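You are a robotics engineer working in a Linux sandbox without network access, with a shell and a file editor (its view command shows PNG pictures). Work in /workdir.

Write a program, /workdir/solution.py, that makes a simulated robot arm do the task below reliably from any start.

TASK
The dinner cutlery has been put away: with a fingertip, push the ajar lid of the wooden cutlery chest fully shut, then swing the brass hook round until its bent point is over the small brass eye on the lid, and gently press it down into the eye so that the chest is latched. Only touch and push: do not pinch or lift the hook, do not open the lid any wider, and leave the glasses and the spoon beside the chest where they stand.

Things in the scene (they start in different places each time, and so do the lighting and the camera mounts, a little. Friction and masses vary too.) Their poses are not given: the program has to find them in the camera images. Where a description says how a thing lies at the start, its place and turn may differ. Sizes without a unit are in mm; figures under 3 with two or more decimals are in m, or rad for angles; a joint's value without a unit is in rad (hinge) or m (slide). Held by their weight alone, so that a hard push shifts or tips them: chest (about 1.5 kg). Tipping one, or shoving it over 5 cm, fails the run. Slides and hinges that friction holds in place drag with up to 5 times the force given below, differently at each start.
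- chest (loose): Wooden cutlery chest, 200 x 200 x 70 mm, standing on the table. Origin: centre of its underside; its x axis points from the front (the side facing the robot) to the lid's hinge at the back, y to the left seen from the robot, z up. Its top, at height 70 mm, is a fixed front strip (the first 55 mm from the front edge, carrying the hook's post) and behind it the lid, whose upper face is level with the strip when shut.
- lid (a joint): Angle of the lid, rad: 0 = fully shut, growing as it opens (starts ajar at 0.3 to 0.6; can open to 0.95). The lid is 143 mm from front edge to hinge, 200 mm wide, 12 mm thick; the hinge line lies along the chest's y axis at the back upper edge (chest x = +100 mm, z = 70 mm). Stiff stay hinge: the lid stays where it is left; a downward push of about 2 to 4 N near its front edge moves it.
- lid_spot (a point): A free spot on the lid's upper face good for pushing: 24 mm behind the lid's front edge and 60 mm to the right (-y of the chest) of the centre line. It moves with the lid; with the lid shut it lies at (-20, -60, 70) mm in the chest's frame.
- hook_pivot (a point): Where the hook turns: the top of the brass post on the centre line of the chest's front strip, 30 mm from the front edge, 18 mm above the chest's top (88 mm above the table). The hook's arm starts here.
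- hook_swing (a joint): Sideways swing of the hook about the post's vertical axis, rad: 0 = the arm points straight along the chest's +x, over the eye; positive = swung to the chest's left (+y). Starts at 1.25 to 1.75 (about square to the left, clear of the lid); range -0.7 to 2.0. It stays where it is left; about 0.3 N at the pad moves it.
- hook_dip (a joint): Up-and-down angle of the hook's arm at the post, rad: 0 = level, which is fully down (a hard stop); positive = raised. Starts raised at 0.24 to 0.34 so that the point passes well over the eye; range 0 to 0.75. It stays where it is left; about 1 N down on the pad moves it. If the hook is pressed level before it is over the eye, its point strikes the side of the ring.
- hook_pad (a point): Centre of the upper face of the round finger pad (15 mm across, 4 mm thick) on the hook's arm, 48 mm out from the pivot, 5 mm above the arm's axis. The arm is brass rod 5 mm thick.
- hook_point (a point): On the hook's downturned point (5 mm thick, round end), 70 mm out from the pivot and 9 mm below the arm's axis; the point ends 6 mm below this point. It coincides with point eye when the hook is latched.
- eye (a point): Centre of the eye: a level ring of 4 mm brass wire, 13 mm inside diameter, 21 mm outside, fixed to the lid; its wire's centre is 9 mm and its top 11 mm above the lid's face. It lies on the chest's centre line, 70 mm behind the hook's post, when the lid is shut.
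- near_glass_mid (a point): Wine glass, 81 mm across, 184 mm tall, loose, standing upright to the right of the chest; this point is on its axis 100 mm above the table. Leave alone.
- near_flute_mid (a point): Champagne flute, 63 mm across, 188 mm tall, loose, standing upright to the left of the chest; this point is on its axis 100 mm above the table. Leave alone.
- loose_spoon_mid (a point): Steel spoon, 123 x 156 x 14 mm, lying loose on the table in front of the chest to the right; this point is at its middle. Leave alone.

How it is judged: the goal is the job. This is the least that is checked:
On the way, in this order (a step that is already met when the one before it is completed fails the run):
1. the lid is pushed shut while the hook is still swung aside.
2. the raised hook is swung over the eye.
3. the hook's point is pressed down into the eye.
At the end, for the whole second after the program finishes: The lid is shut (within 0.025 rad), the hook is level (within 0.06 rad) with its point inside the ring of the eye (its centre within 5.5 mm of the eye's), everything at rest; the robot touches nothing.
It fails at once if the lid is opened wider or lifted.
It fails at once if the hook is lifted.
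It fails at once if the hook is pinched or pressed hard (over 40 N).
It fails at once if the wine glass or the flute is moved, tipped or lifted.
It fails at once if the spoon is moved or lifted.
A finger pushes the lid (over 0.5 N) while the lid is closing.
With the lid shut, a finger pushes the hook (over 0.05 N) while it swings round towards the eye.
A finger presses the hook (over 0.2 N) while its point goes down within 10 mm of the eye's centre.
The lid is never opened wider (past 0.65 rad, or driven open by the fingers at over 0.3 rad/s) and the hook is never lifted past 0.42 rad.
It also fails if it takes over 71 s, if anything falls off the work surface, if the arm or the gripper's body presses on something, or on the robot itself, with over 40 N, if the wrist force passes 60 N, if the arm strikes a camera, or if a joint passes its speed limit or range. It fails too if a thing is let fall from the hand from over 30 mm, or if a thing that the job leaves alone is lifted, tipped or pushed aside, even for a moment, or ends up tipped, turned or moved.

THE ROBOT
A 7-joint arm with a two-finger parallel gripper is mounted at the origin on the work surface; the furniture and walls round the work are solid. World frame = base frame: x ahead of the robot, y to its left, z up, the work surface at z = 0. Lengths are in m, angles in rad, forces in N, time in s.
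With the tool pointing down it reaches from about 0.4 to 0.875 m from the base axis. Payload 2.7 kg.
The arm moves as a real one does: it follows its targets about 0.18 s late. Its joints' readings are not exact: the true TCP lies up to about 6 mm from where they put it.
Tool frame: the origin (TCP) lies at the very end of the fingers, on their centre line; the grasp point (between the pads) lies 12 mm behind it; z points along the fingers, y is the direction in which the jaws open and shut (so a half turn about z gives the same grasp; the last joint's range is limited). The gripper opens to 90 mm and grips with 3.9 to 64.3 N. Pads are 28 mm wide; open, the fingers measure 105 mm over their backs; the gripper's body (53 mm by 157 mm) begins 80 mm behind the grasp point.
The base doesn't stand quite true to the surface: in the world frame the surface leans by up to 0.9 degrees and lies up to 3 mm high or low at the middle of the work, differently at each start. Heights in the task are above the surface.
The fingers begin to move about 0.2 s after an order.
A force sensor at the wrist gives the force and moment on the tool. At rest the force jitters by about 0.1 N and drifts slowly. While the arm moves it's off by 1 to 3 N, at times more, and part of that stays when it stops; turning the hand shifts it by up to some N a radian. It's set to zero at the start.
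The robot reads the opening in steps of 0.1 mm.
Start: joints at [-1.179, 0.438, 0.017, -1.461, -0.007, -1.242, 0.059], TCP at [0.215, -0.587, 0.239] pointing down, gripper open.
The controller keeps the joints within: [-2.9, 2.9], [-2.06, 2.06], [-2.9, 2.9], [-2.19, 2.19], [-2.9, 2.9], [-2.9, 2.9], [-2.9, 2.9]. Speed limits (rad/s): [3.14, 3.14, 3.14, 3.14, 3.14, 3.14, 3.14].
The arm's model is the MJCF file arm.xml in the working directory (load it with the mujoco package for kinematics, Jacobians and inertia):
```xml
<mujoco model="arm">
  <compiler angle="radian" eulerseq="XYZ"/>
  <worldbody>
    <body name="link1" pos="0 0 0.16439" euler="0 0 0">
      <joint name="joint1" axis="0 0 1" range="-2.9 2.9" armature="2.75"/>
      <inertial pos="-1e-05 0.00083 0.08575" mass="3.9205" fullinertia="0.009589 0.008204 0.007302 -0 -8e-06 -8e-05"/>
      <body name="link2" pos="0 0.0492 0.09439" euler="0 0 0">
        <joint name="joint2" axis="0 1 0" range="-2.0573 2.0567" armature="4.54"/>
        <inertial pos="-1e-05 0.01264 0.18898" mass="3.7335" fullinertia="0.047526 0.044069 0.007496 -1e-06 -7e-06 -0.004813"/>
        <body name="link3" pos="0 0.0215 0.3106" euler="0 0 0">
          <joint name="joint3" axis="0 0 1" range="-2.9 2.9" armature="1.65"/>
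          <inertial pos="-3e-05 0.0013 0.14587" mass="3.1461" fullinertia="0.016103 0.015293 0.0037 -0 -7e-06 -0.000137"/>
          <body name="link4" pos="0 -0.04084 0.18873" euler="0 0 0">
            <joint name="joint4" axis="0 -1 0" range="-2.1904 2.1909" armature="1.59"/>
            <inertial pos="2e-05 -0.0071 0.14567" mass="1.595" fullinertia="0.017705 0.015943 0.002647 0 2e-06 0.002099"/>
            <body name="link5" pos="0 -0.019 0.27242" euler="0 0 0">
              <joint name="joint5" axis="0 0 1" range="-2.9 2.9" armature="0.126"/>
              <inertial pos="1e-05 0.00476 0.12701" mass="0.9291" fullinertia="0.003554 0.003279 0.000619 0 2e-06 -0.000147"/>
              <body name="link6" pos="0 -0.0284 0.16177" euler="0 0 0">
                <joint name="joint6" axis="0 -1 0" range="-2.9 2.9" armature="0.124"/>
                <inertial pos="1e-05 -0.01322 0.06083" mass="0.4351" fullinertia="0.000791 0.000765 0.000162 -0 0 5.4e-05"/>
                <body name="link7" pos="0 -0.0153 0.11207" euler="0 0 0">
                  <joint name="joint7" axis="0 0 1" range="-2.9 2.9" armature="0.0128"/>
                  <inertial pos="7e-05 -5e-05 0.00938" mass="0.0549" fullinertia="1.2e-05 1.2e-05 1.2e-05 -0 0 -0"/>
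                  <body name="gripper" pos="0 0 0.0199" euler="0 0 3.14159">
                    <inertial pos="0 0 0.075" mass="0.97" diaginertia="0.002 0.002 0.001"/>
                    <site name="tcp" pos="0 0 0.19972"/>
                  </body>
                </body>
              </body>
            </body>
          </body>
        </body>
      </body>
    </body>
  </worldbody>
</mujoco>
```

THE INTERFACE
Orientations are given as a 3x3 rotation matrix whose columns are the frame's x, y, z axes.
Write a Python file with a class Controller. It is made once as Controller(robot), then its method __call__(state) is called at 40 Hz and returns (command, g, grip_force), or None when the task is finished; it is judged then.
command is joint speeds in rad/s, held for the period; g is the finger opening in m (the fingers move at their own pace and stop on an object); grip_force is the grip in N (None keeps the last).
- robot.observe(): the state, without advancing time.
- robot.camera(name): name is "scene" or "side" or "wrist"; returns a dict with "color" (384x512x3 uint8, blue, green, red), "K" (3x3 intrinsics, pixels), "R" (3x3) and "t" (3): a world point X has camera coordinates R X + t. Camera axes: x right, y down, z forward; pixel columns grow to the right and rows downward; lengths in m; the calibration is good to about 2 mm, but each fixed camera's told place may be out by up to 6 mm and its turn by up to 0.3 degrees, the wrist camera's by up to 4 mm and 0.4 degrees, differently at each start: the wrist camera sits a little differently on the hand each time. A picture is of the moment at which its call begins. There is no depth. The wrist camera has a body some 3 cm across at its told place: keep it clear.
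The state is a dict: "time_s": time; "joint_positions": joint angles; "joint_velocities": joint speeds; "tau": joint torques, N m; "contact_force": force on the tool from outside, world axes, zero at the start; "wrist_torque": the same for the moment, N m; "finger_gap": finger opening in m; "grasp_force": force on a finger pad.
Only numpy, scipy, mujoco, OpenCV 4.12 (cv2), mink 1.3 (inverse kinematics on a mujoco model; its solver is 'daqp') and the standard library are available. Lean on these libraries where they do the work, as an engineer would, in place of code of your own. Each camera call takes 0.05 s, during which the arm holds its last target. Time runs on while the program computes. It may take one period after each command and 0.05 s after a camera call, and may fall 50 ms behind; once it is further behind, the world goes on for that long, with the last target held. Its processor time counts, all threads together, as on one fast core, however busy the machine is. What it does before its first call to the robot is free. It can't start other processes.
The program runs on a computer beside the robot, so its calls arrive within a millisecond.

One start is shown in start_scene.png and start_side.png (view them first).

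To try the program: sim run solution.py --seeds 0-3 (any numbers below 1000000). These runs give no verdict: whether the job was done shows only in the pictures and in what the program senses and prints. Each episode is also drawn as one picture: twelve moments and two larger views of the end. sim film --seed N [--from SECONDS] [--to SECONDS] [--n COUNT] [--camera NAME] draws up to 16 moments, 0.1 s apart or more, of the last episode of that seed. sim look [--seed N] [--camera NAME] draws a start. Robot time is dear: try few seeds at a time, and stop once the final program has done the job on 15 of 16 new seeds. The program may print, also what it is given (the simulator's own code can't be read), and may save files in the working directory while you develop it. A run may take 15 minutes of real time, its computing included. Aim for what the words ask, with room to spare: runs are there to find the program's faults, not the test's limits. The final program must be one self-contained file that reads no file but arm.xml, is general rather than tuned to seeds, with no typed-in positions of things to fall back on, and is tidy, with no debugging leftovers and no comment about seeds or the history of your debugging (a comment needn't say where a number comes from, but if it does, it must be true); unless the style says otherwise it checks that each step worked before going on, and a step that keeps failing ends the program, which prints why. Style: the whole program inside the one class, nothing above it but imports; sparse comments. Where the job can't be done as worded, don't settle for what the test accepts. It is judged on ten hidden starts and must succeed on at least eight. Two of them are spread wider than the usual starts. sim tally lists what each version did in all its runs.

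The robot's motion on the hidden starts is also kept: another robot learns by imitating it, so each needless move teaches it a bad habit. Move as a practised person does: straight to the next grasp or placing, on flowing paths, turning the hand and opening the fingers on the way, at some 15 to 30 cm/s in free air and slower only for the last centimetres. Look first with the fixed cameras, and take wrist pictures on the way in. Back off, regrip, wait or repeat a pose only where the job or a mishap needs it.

View /workdir/start_scene.png

View /workdir/start_side.png

```bash
cd /workdir; ls -la; cat arm.xml | head -5; sim --help; sim run --help; sim look --help; sim film --help; nproc; python3 -c "import matplotlib; print(matplotlib.__version__)"
```

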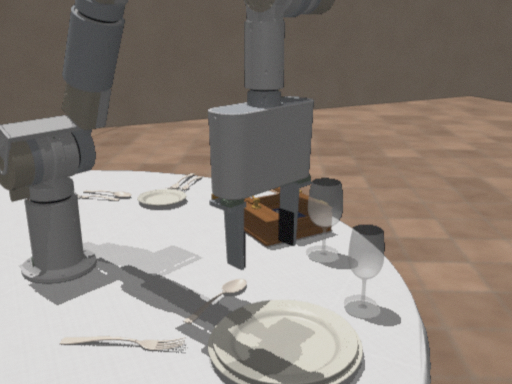

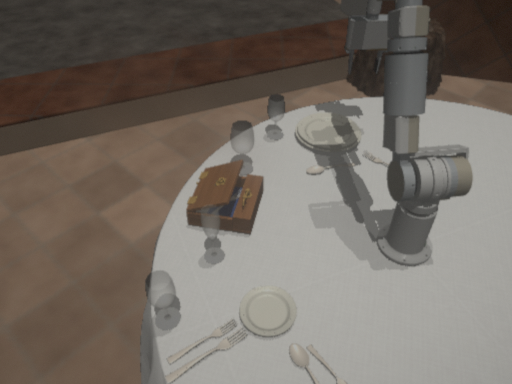

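```text
total 504
drwxr-xr-x  3 agent agent   4096 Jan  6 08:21 .
drwxr-xr-x 23 root  root    4096 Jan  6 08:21 ..
-rw-r--r--  1 agent agent   2395 Jan  1  1970 arm.xml
drwxr-xr-x  2 agent agent   4096 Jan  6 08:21 pics
-rw-r--r--  1 agent agent 273556 Jan  1  1970 start_scene.png
-rw-r--r--  1 agent agent 222925 Jan  1  1970 start_side.png
<mujoco model="arm">
  <compiler angle="radian" eulerseq="XYZ"/>
  <worldbody>
    <body name="link1" pos="0 0 0.16439" euler="0 0 0">
      <joint name="joint1" axis="0 0 1" range="-2.9 2.9" armature="2.75"/>
usage: sim [-h] {run,look,film,tally} ...

positional arguments:
  {run,look,film,tally}

options:
  -h, --help            show this help message and exit
usage: sim run [-h] [--seeds SEEDS] [--film] program

positional arguments:
  program

options:
  -h, --help     show this help message and exit
  --seeds SEEDS
  --film
usage: sim look [-h] [--seed SEED] [--camera CAMERA]

options:
  -h, --help       show this help message and exit
  --seed SEED
  --camera CAMERA
usage: sim film [-h] [--seed SEED] [--from START] [--to STOP] [--n N]
                [--camera CAMERA]

options:
  -h, --help       show this help message and exit
  --seed SEED
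  --from START
  --to STOP
  --n N
  --camera CAMERA
4
Traceback (most recent call last):
  File "<string>", line 1, in <module>
    import matplotlib; print(matplotlib.__version__)
    ^^^^^^^^^^^^^^^^^
ModuleNotFoundError: No module named 'matplotlib'
```

```bash
cd /workdir; for s in 1 2 3; do sim look --seed $s; done; sim look --seed 1 --camera wrist; ls pics; python3 -c "import cv2,mujoco,scipy,mink;print(cv2.__version__,mujoco.__version__,scipy.__version__)"
```

```text
picture: /workdir/pics/look_1.png
picture: /workdir/pics/look_2.png
picture: /workdir/pics/look_3.png
picture: /workdir/pics/look_4.png
look_1.png
look_2.png
look_3.png
look_4.png
4.12.0 3.10.0 1.16.1
```

View /workdir/pics/look_1.png

View /workdir/pics/look_2.png

View /workdir/pics/look_4.png

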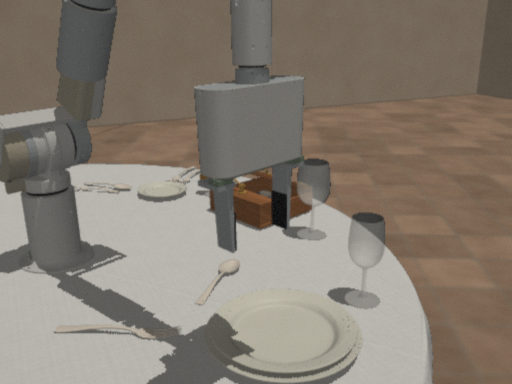

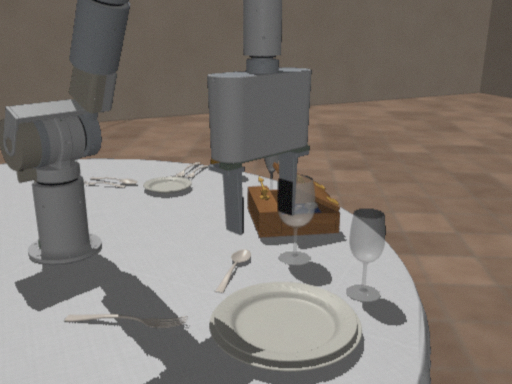

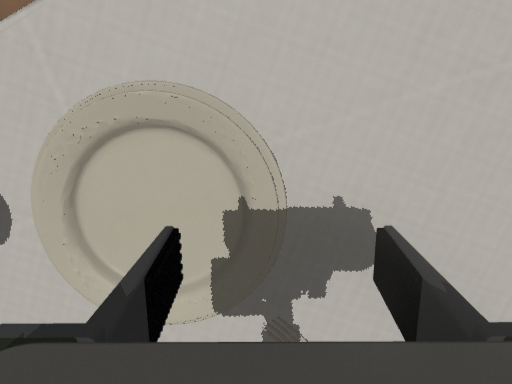

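```bash
cd /workdir; mkdir -p dev data; cat > dev/grab.py <<'E'
import numpy as np, pickle, time, os, mujoco
class Controller:
    def __init__(s, robot):
        s.r=robot
    def __call__(s, st):
        d={n:s.r.camera(n) for n in ("scene","side","wrist")}
        d['st']=st
        i=len([f for f in os.listdir('/workdir/data') if f.startswith('start')])
        pickle.dump(d,open(f'/workdir/data/start{i}.pkl','wb'))
        np.set_printoptions(precision=4,suppress=True)
        if i<2:
          print(st)
          m=mujoco.MjModel.from_xml_path('arm.xml');dd=mujoco.MjData(m);dd.qpos[:]=st['joint_positions'];mujoco.mj_forward(m,dd)
          p=dd.site_xpos[0];R=dd.site_xmat[0].reshape(3,3);print(p,R)
          for n in ("scene","side","wrist"):
            c=d[n];C=-c['R'].T@c['t'];print(n,c['K'],c['R'],C)
          print(R.T@(C-p),R.T@c['R'].T)
        return None
E
sim run dev/grab.py --seeds 0-11; ls data
```

```text
seed 0: ran (1.45 s)
  peaks (forces smoothed over 0.04 s; joint_speed as a share of its limit): {'wrist_N': 0.02, 'joint_speed': 0.0}
seed 1: ran (1.45 s)
  peaks (forces smoothed over 0.04 s; joint_speed as a share of its limit): {'wrist_N': 0.03, 'joint_speed': 0.0}
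seed 2: ran (1.45 s)
  peaks (forces smoothed over 0.04 s; joint_speed as a share of its limit): {'wrist_N': 0.02, 'joint_speed': 0.0}
  printed:
    {'time_s': 0.0, 'joint_positions': array([-1.1789,  0.4393,  0.0166, -1.4623, -0.0073, -1.2418,  0.0585]), 'joint_velocities': array([ 0.0009,  0.0007,  0.0008, -0.0011,  0.0007,  0.0012, -0.0001]), 'tau': array([ -0.2774, -36.3104,  -1.1932,  11.4675,  -0.5465,   0.0239,
            -0.0098]), 'contact_force': array([0., 0., 0.]), 'wrist_torque': array([ 0.0011,  0.0056, -0.0031]), 'grasp_force': 0.0, 'finger_gap': 0.08964}
    [ 0.2147 -0.5865  0.2376] [[ 0.3436 -0.9391 -0.0005]
     [-0.9391 -0.3436  0.0016]
     [-0.0017 -0.0001 -1.    ]]
    scene [[524.1095   0.     256.7001]
     [  0.     524.1095 186.942 ]
     [  0.       0.       1.    ]] [[ 0.9029 -0.4299  0.0029]
     [-0.1263 -0.2716 -0.9541]
     [ 0.4109  0.8611 -0.2995]] [-0.083  -1.1808  0.4971]
    side [[434.2119   0.     256.7356]
     [  0.     434.2119 187.9581]
     [  0.       0.       1.    ]] [[-0.9642 -0.2639 -0.0252]
     [-0.1605  0.6567 -0.7369]
     [ 0.211  -0.7065 -0.6756]] [0.2066 0.9141 1.0017]
    wrist [[416.3571   0.     265.3869]
     [  0.     416.3571 187.2819]
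     [  0.       0.       1.    ]] [[-0.939  -0.3439  0.0004]
     [-0.3314  0.9051  0.2662]
     [-0.0919  0.2499 -0.9639]] [ 0.2495 -0.6585  0.4167]
    [ 0.0793 -0.008  -0.1792] [[ 0.0003 -0.9644 -0.2646]
     [ 1.      0.0002  0.0005]
     [-0.0004 -0.2646  0.9644]]
seed 3: ran (1.45 s)
  peaks (forces smoothed over 0.04 s; joint_speed as a share of its limit): {'wrist_N': 0.02, 'joint_speed': 0.0}
  printed:
    {'time_s': 0.0, 'joint_positions': array([-1.1789,  0.4393,  0.0166, -1.4623, -0.0073, -1.2418,  0.0585]), 'joint_velocities': array([ 0.0001,  0.0009, -0.0005, -0.0008, -0.0002, -0.0006, -0.0002]), 'tau': array([ -0.4235, -28.5644,  -1.3023,  11.3521,  -0.5652,   0.0338,
             0.0674]), 'contact_force': array([0., 0., 0.]), 'wrist_torque': array([-0.0028, -0.004 , -0.0061]), 'grasp_force': 0.0, 'finger_gap': 0.08964}
    [ 0.2147 -0.5865  0.2376] [[ 0.3436 -0.9391 -0.0005]
     [-0.9391 -0.3436  0.0016]
     [-0.0017 -0.0001 -1.    ]]
    scene [[524.1095   0.     256.7001]
     [  0.     524.1095 186.942 ]
     [  0.       0.       1.    ]] [[ 0.9099 -0.4132  0.0369]
     [-0.0901 -0.2836 -0.9547]
     [ 0.405   0.8653 -0.2953]] [-0.0797 -1.166   0.5   ]
    side [[434.2119   0.     256.7356]
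     [  0.     434.2119 187.9581]
     [  0.       0.       1.    ]] [[-0.9512 -0.3086  0.0059]
     [-0.211   0.6364 -0.7419]
     [ 0.2252 -0.707  -0.6704]] [0.1715 0.9178 0.9872]
    wrist [[416.3571   0.     265.3869]
     [  0.     416.3571 187.2819]
     [  0.       0.       1.    ]] [[-0.939  -0.3439  0.0004]
     [-0.3314  0.9051  0.2663]
     [-0.0919  0.2499 -0.9639]] [ 0.2495 -0.6585  0.4167]
    [ 0.0793 -0.008  -0.1792] [[ 0.0003 -0.9644 -0.2646]
     [ 1.      0.0002  0.0005]
     [-0.0004 -0.2646  0.9644]]
seed 4: ran (1.45 s)
  peaks (forces smoothed over 0.04 s; joint_speed as a share of its limit): {'wrist_N': 0.02, 'joint_speed': 0.0}
seed 5: ran (1.45 s)
  peaks (forces smoothed over 0.04 s; joint_speed as a share of its limit): {'wrist_N': 0.02, 'joint_speed': 0.0}
seed 6: ran (1.45 s)
  peaks (forces smoothed over 0.04 s; joint_speed as a share of its limit): {'wrist_N': 0.02, 'joint_speed': 0.0}
seed 7: ran (1.45 s)
  peaks (forces smoothed over 0.04 s; joint_speed as a share of its limit): {'wrist_N': 0.02, 'joint_speed': 0.0}
seed 8: ran (1.45 s)
  peaks (forces smoothed over 0.04 s; joint_speed as a share of its limit): {'wrist_N': 0.02, 'joint_speed': 0.0}
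seed 9: ran (1.45 s)
  peaks (forces smoothed over 0.04 s; joint_speed as a share of its limit): {'wrist_N': 0.02, 'joint_speed': 0.0}
seed 10: ran (1.45 s)
  peaks (forces smoothed over 0.04 s; joint_speed as a share of its limit): {'wrist_N': 0.02, 'joint_speed': 0.0}
seed 11: ran (1.45 s)
  peaks (forces smoothed over 0.04 s; joint_speed as a share of its limit): {'wrist_N': 0.03, 'joint_speed': 0.0}
12 run
start0.pkl
start1.pkl
start10.pkl
start11.pkl
start2.pkl
start3.pkl
start4.pkl
start5.pkl
start6.pkl
start7.pkl
start8.pkl
start9.pkl
```

```bash
cd /workdir; cat > dev/mont.py <<'E'
import pickle,cv2,numpy as np
for cam,(x0,y0,w,h) in dict(side=(130,110,200,150),scene=(170,130,200,150)).items():
    ims=[cv2.resize(pickle.load(open(f'data/start{i}.pkl','rb'))[cam]['color'][y0:y0+h,x0:x0+w],None,fx=2.4,fy=2.4,interpolation=cv2.INTER_CUBIC) for i in range(12)]
    cv2.imwrite(f'pics/m_{cam}.png',np.vstack([np.hstack(ims[i:i+4]) for i in (0,4,8)]))
E
python3 dev/mont.py
```

View /workdir/pics/m_side.png

View /workdir/pics/m_scene.png

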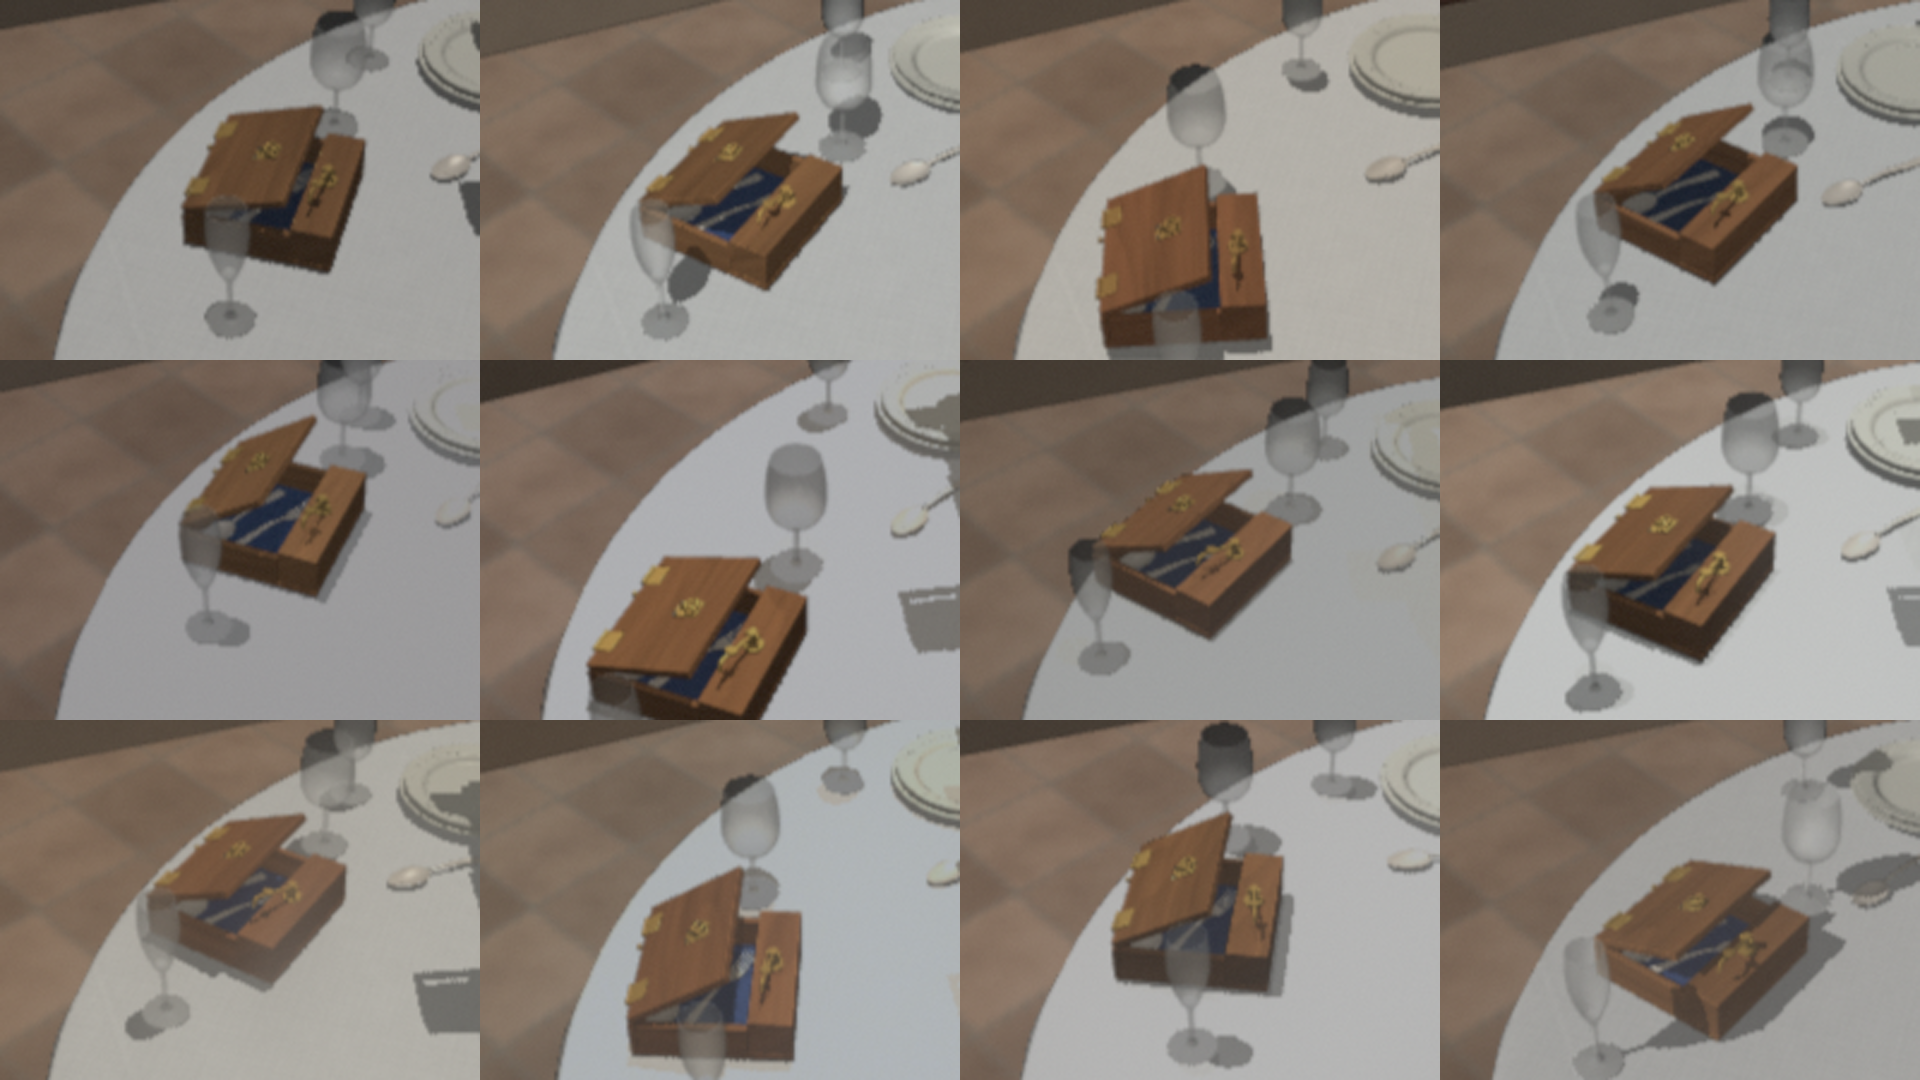

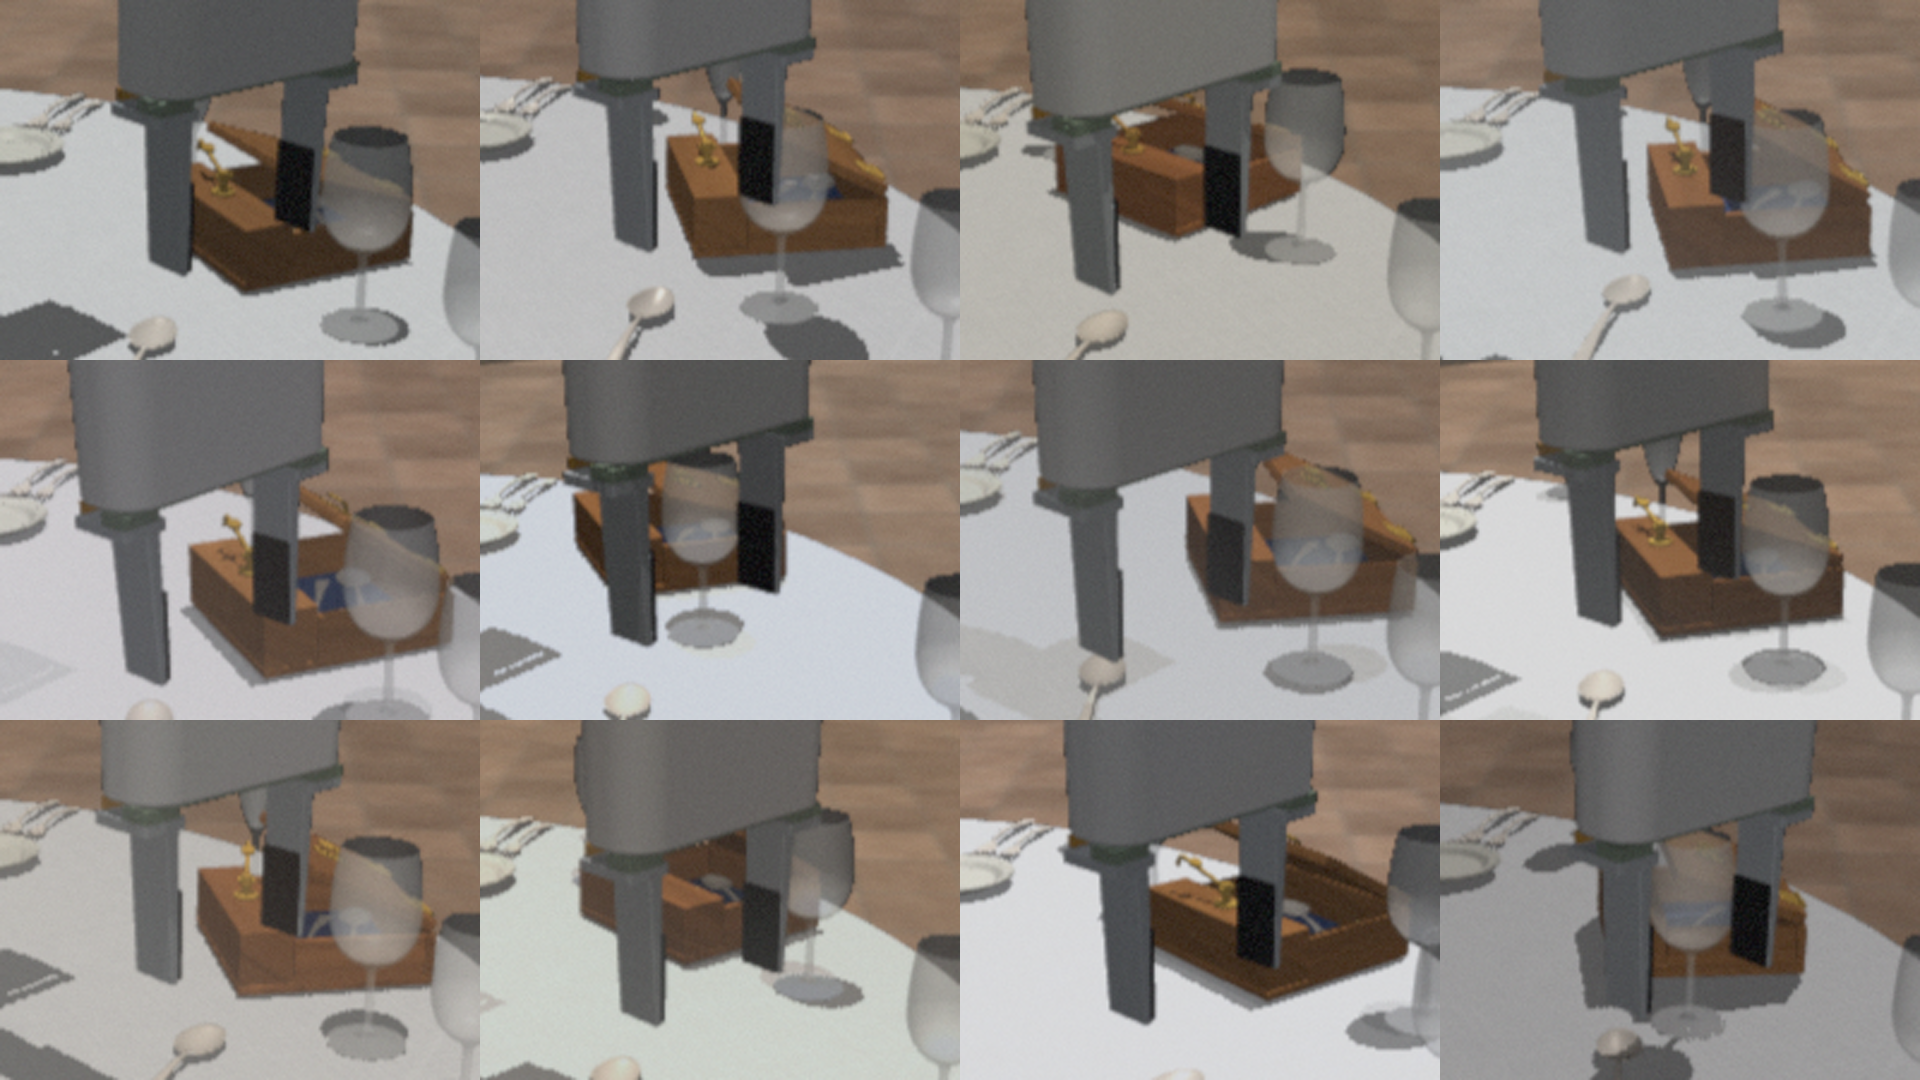

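```bash
cd /workdir; cat > dev/m2.py <<'E'
import pickle,cv2,numpy as np
ims=[]
for i in range(12):
    c=pickle.load(open(f'data/start{i}.pkl','rb'))['side']['color']
    h=cv2.cvtColor(cv2.GaussianBlur(c,(3,3),0),cv2.COLOR_BGR2HSV)
    o=cv2.applyColorMap(h[...,1],cv2.COLORMAP_JET)
    ims.append(o)
cv2.imwrite(f'pics/m.png',np.vstack([np.hstack(ims[i:i+4]) for i in (0,4,8)]))
E
python3 dev/m2.py
```

View /workdir/pics/m.png

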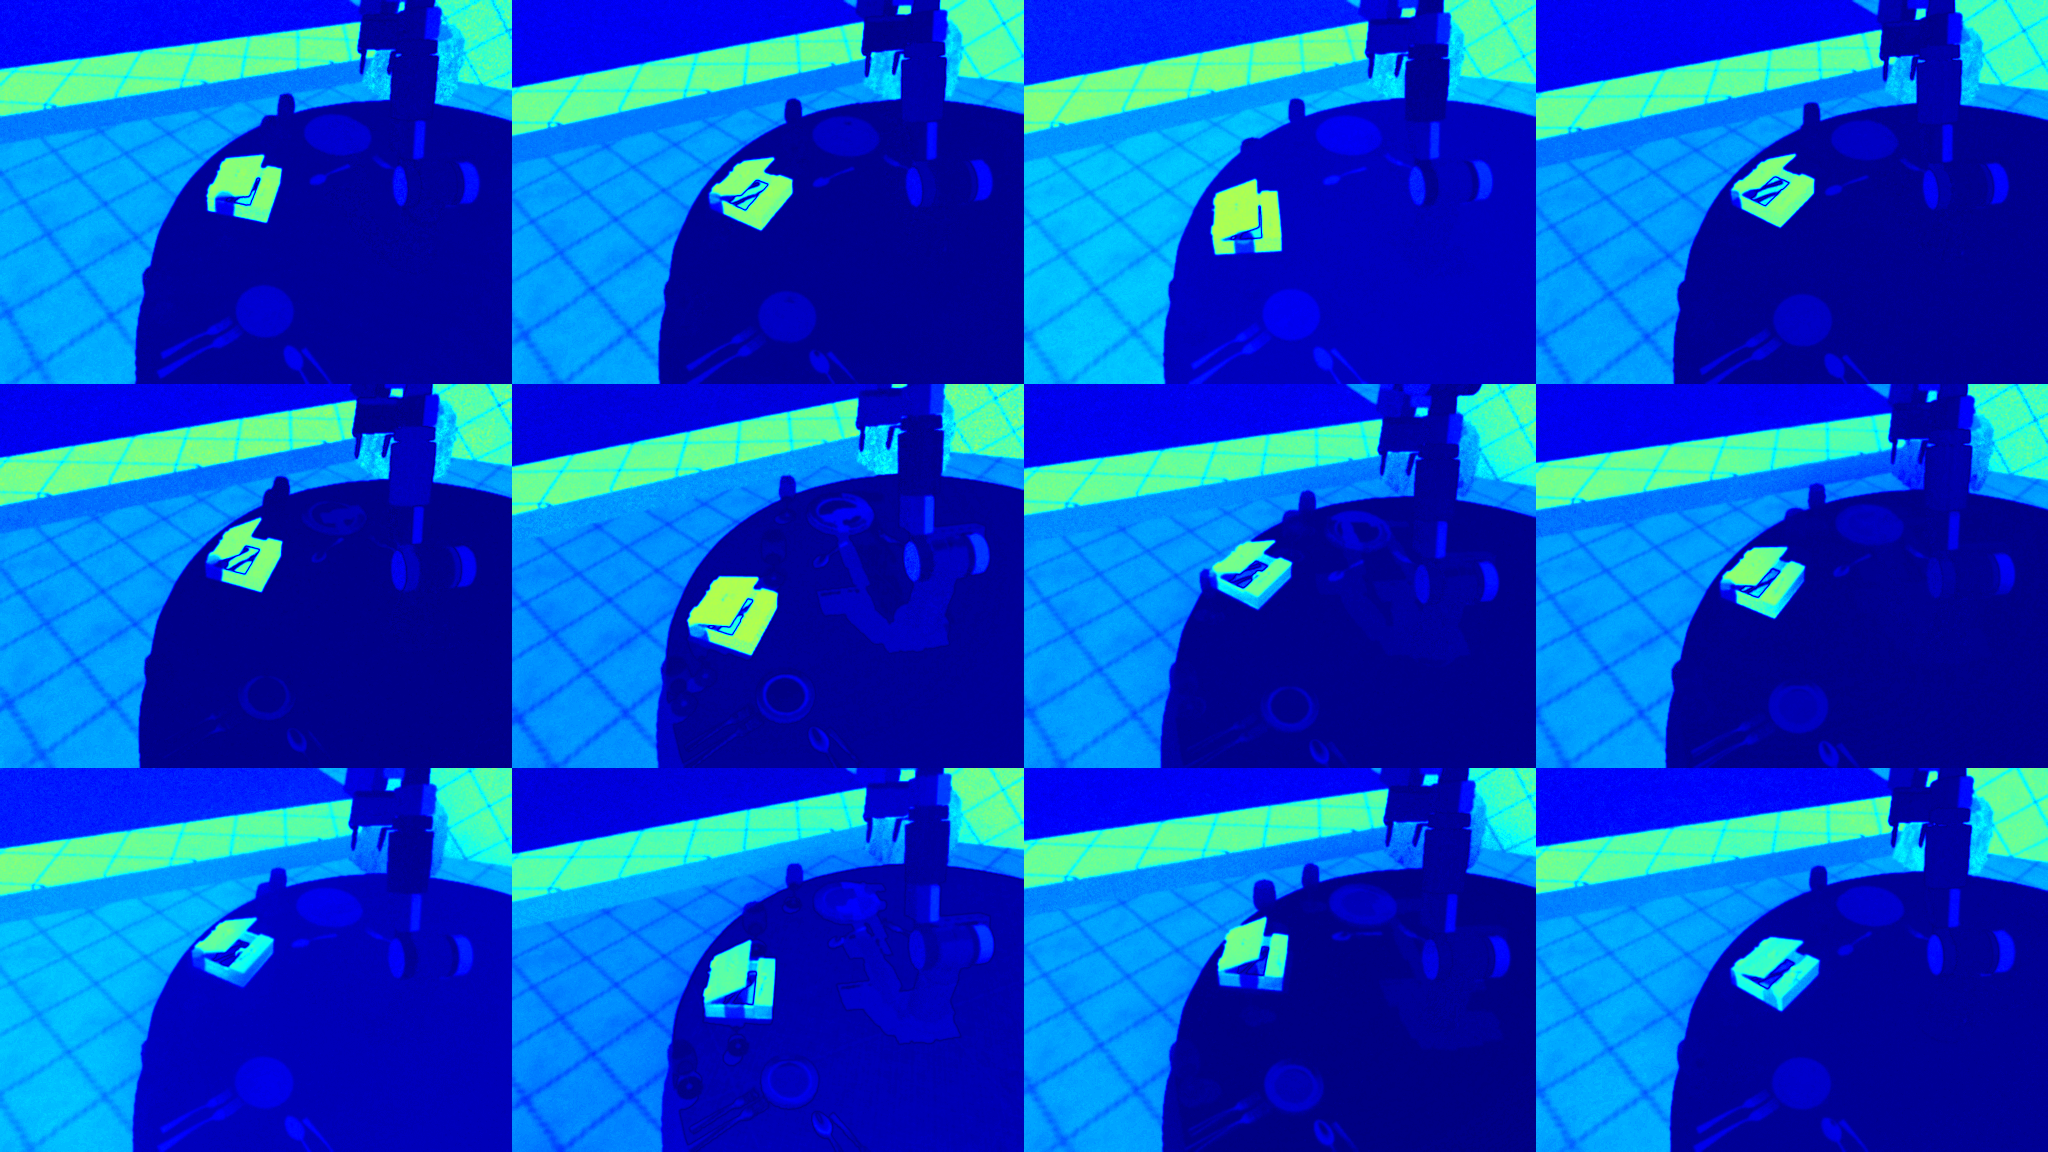

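```bash
cd /workdir; cat > dev/coarse.py <<'E'
import pickle,cv2,numpy as np,time,itertools
from scipy.optimize import minimize
def proj(c,X):
    P=(X@c['R'].T+c['t'])@c['K'].T
    return P[...,:2]/P[...,2:]
def onplane(c,uv,z):
    C=-c['R'].T@c['t'];d=np.concatenate([uv,np.ones(uv.shape[:-1]+(1,))],-1)@np.linalg.inv(c['K']).T@c['R']
    return C+d*((z-C[2])/d[...,2:])
def Rz(a):return np.array([[np.cos(a),-np.sin(a),0],[np.sin(a),np.cos(a),0],[0,0,1]])
def Ry(a):return np.array([[np.cos(a),0,np.sin(a)],[0,1,0],[-np.sin(a),0,np.cos(a)]])
box=lambda *r:np.array(list(itertools.product(*r)))
def boxes(p):
    B=[box((-.1,.1),(-.1,.1),(0,.058)),box((-.1,-.045),(-.1,.1),(0,.07)),box((-.143,0),(-.1,.1),(-.012,0))@Ry(p[3]).T+[.1,0,.07]]
    return np.array(B)@Rz(p[2]).T+[p[0],p[1],0]
def coarse(c):
    s=cv2.cvtColor(cv2.GaussianBlur(c['color'],(3,3),0),cv2.COLOR_BGR2HSV)[...,1]
    m=cv2.morphologyEx((s>100).astype(np.uint8),cv2.MORPH_CLOSE,np.ones((5,5)))
    n,lab,st,cen=cv2.connectedComponentsWithStats(m)
    X=onplane(c,cen,.06);r=np.hypot(X[:,0],X[:,1])
    ok=(r>.3)&(r<.95)&(X[:,0]>0.2);ok[0]=False
    k=np.argmax(st[:,4]*ok)
    o=(cen[k]-70).astype(int)
    M=(lab==k)[o[1]:o[1]+140,o[0]:o[0]+140].astype(np.uint8)
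    cs,_=cv2.findContours(M,cv2.RETR_EXTERNAL,cv2.CHAIN_APPROX_NONE);cv2.drawContours(M,cs,-1,1,-1)
    W=cv2.GaussianBlur(np.where(M,1,-.7).astype(np.float32),(5,5),0)
    def cost(p):
        I=np.zeros((140,140),np.uint8)
        for b in ((proj(c,boxes(p))-o)*16).astype(np.int32):cv2.fillConvexPoly(I,cv2.convexHull(b),1,shift=4)
        return -cv2.mean(W,I)[0]*cv2.countNonZero(I)
    y0=min(np.arange(-.9,.91,.1),key=lambda y:cost([*X[k,:2],y,.45]))
    p=np.array([*X[k,:2],y0,.45])
    r=minimize(cost,p,method='Nelder-Mead',options=dict(initial_simplex=np.vstack([p,p+np.diag([.015,.015,.15,.1])]),maxfev=150))
    return r.x,-r.fun/M.sum()
if __name__=='__main__':
  ims=[]
  for i in range(12):
    c=pickle.load(open(f'data/start{i}.pkl','rb'))['side'];t=time.time();p,q=coarse(c);print(i,p.round(3),round(q,2),round(time.time()-t,3))
    im=cv2.resize(c['color'],None,fx=2,fy=2,interpolation=cv2.INTER_CUBIC)
    for b in proj(c,boxes(p)):cv2.polylines(im,[cv2.convexHull(((b+.5)*2*16-8).astype(np.int32))],True,(0,255,0),1,cv2.LINE_AA,4)
    for y in (-.25,-.2,-.15,.15,.2,.25):
      for x in (-.1,-.05,0,.05,.1):
        u=proj(c,Rz(p[2])@[x,y,0]+[p[0],p[1],0]);cv2.circle(im,tuple((u*2).astype(int)),2,(0,0,255),-1)
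    u=(proj(c,np.array([p[0],p[1],.03]))*2).astype(int)
    ims.append(im[u[1]-180:u[1]+180,u[0]-200:u[0]+200])
  cv2.imwrite(f'pics/m.png',np.vstack([np.hstack(ims[i:i+4]) for i in (0,4,8)]))
E
python3 dev/coarse.py
```

View /workdir/pics/m.png

```text
0 [ 0.527 -0.072  0.113  0.237] 0.79 0.016
1 [ 0.558 -0.063 -0.273  0.434] 0.77 0.011
2 [0.541 0.051 0.327 0.226] 0.83 0.01
3 [ 0.543 -0.1   -0.338  0.51 ] 0.84 0.009
4 [ 0.546 -0.138 -0.066  0.61 ] 0.77 0.01
5 [ 0.539  0.107 -0.155  0.181] 0.87 0.011
6 [ 0.615 -0.127 -0.775  0.577] 0.21 0.009
7 [ 0.636 -0.155 -1.249  0.532] -0.13 0.01
8 [ 0.645 -0.228 -1.15   0.595] -0.56 0.01
9 [ 0.631 -0.025 -1.069  0.645] 0.04 0.01
10 [ 0.66  -0.122 -1.073  0.612] -0.01 0.011
11 [ 0.568 -0.047 -1.261  0.614] -0.04 0.011
```

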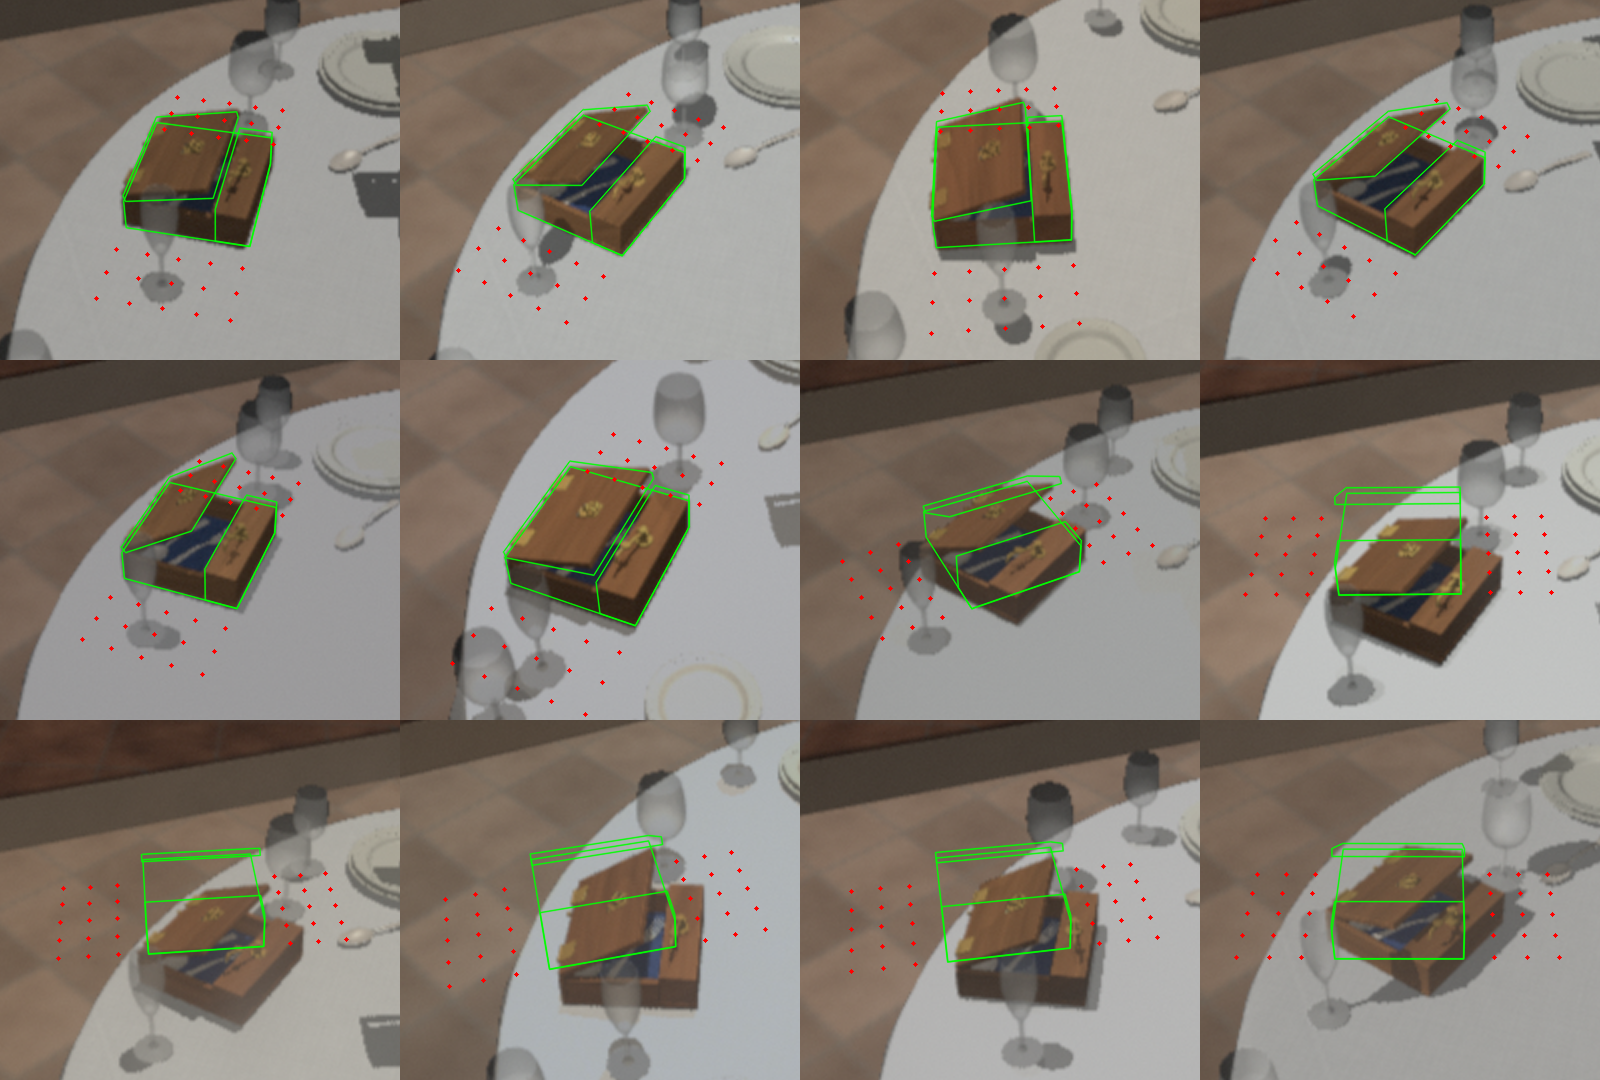

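```bash
cd /workdir; python3 - <<'E'
import re
s=open('dev/coarse.py').read()
a=s.index("    m=cv2.morph");b=s.index("    def cost")
s=s[:a]+'''    v=c['color'].max(2)
    n,lab,st,_=cv2.connectedComponentsWithStats(cv2.morphologyEx(((s<40)&(v>90)).astype(np.uint8),cv2.MORPH_OPEN,np.ones((7,7))))
    T=np.zeros_like(s);cv2.fillConvexPoly(T,cv2.convexHull(cv2.findNonZero((lab==1+np.argmax(st[1:,4])).astype(np.uint8))),1)
    m=cv2.morphologyEx(((s>75)&(T>0)).astype(np.uint8),cv2.MORPH_OPEN,np.ones((5,5)))
    m=cv2.morphologyEx(m,cv2.MORPH_CLOSE,np.ones((7,7)))
    n,lab,st,cen=cv2.connectedComponentsWithStats(m)
    X=onplane(c,cen,.06);r=np.hypot(X[:,0],X[:,1])
    ok=(r>.3)&(r<.95)&(X[:,0]>0.2);ok[0]=False
    k=np.argmax(st[:,4]*ok)
    o=(cen[k]-70).astype(int)
    W=np.clip((s.astype(np.float32)-np.where(T,55,95))/np.where(T,30,60),-1,1).astype(np.float32)[o[1]:o[1]+140,o[0]:o[0]+140]
    M=(lab==k)
'''+s[b:]
open('dev/coarse.py','w').write(s)
E
python3 dev/coarse.py
```

View /workdir/pics/m.png

```text
0 [ 0.53  -0.076  0.05   0.218] 0.82 0.028
1 [ 0.559 -0.062 -0.273  0.432] 0.84 0.023
2 [0.54  0.056 0.318 0.331] 0.89 0.023
3 [ 0.541 -0.093 -0.386  0.567] 0.86 0.023
4 [ 0.546 -0.141 -0.073  0.564] 0.73 0.023
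5 [ 0.539  0.111 -0.173  0.298] 0.88 0.024
6 [ 0.602 -0.102 -0.289  0.421] 0.87 0.022
7 [ 0.57  -0.056 -0.201  0.319] 0.86 0.023
8 [ 0.565 -0.103 -0.22   0.392] 0.75 0.024
9 [0.551 0.049 0.213 0.488] 0.83 0.024
10 [ 0.582 -0.049  0.242  0.33 ] 0.73 0.023
11 [ 0.533 -0.019 -0.322  0.261] 0.89 0.025
```

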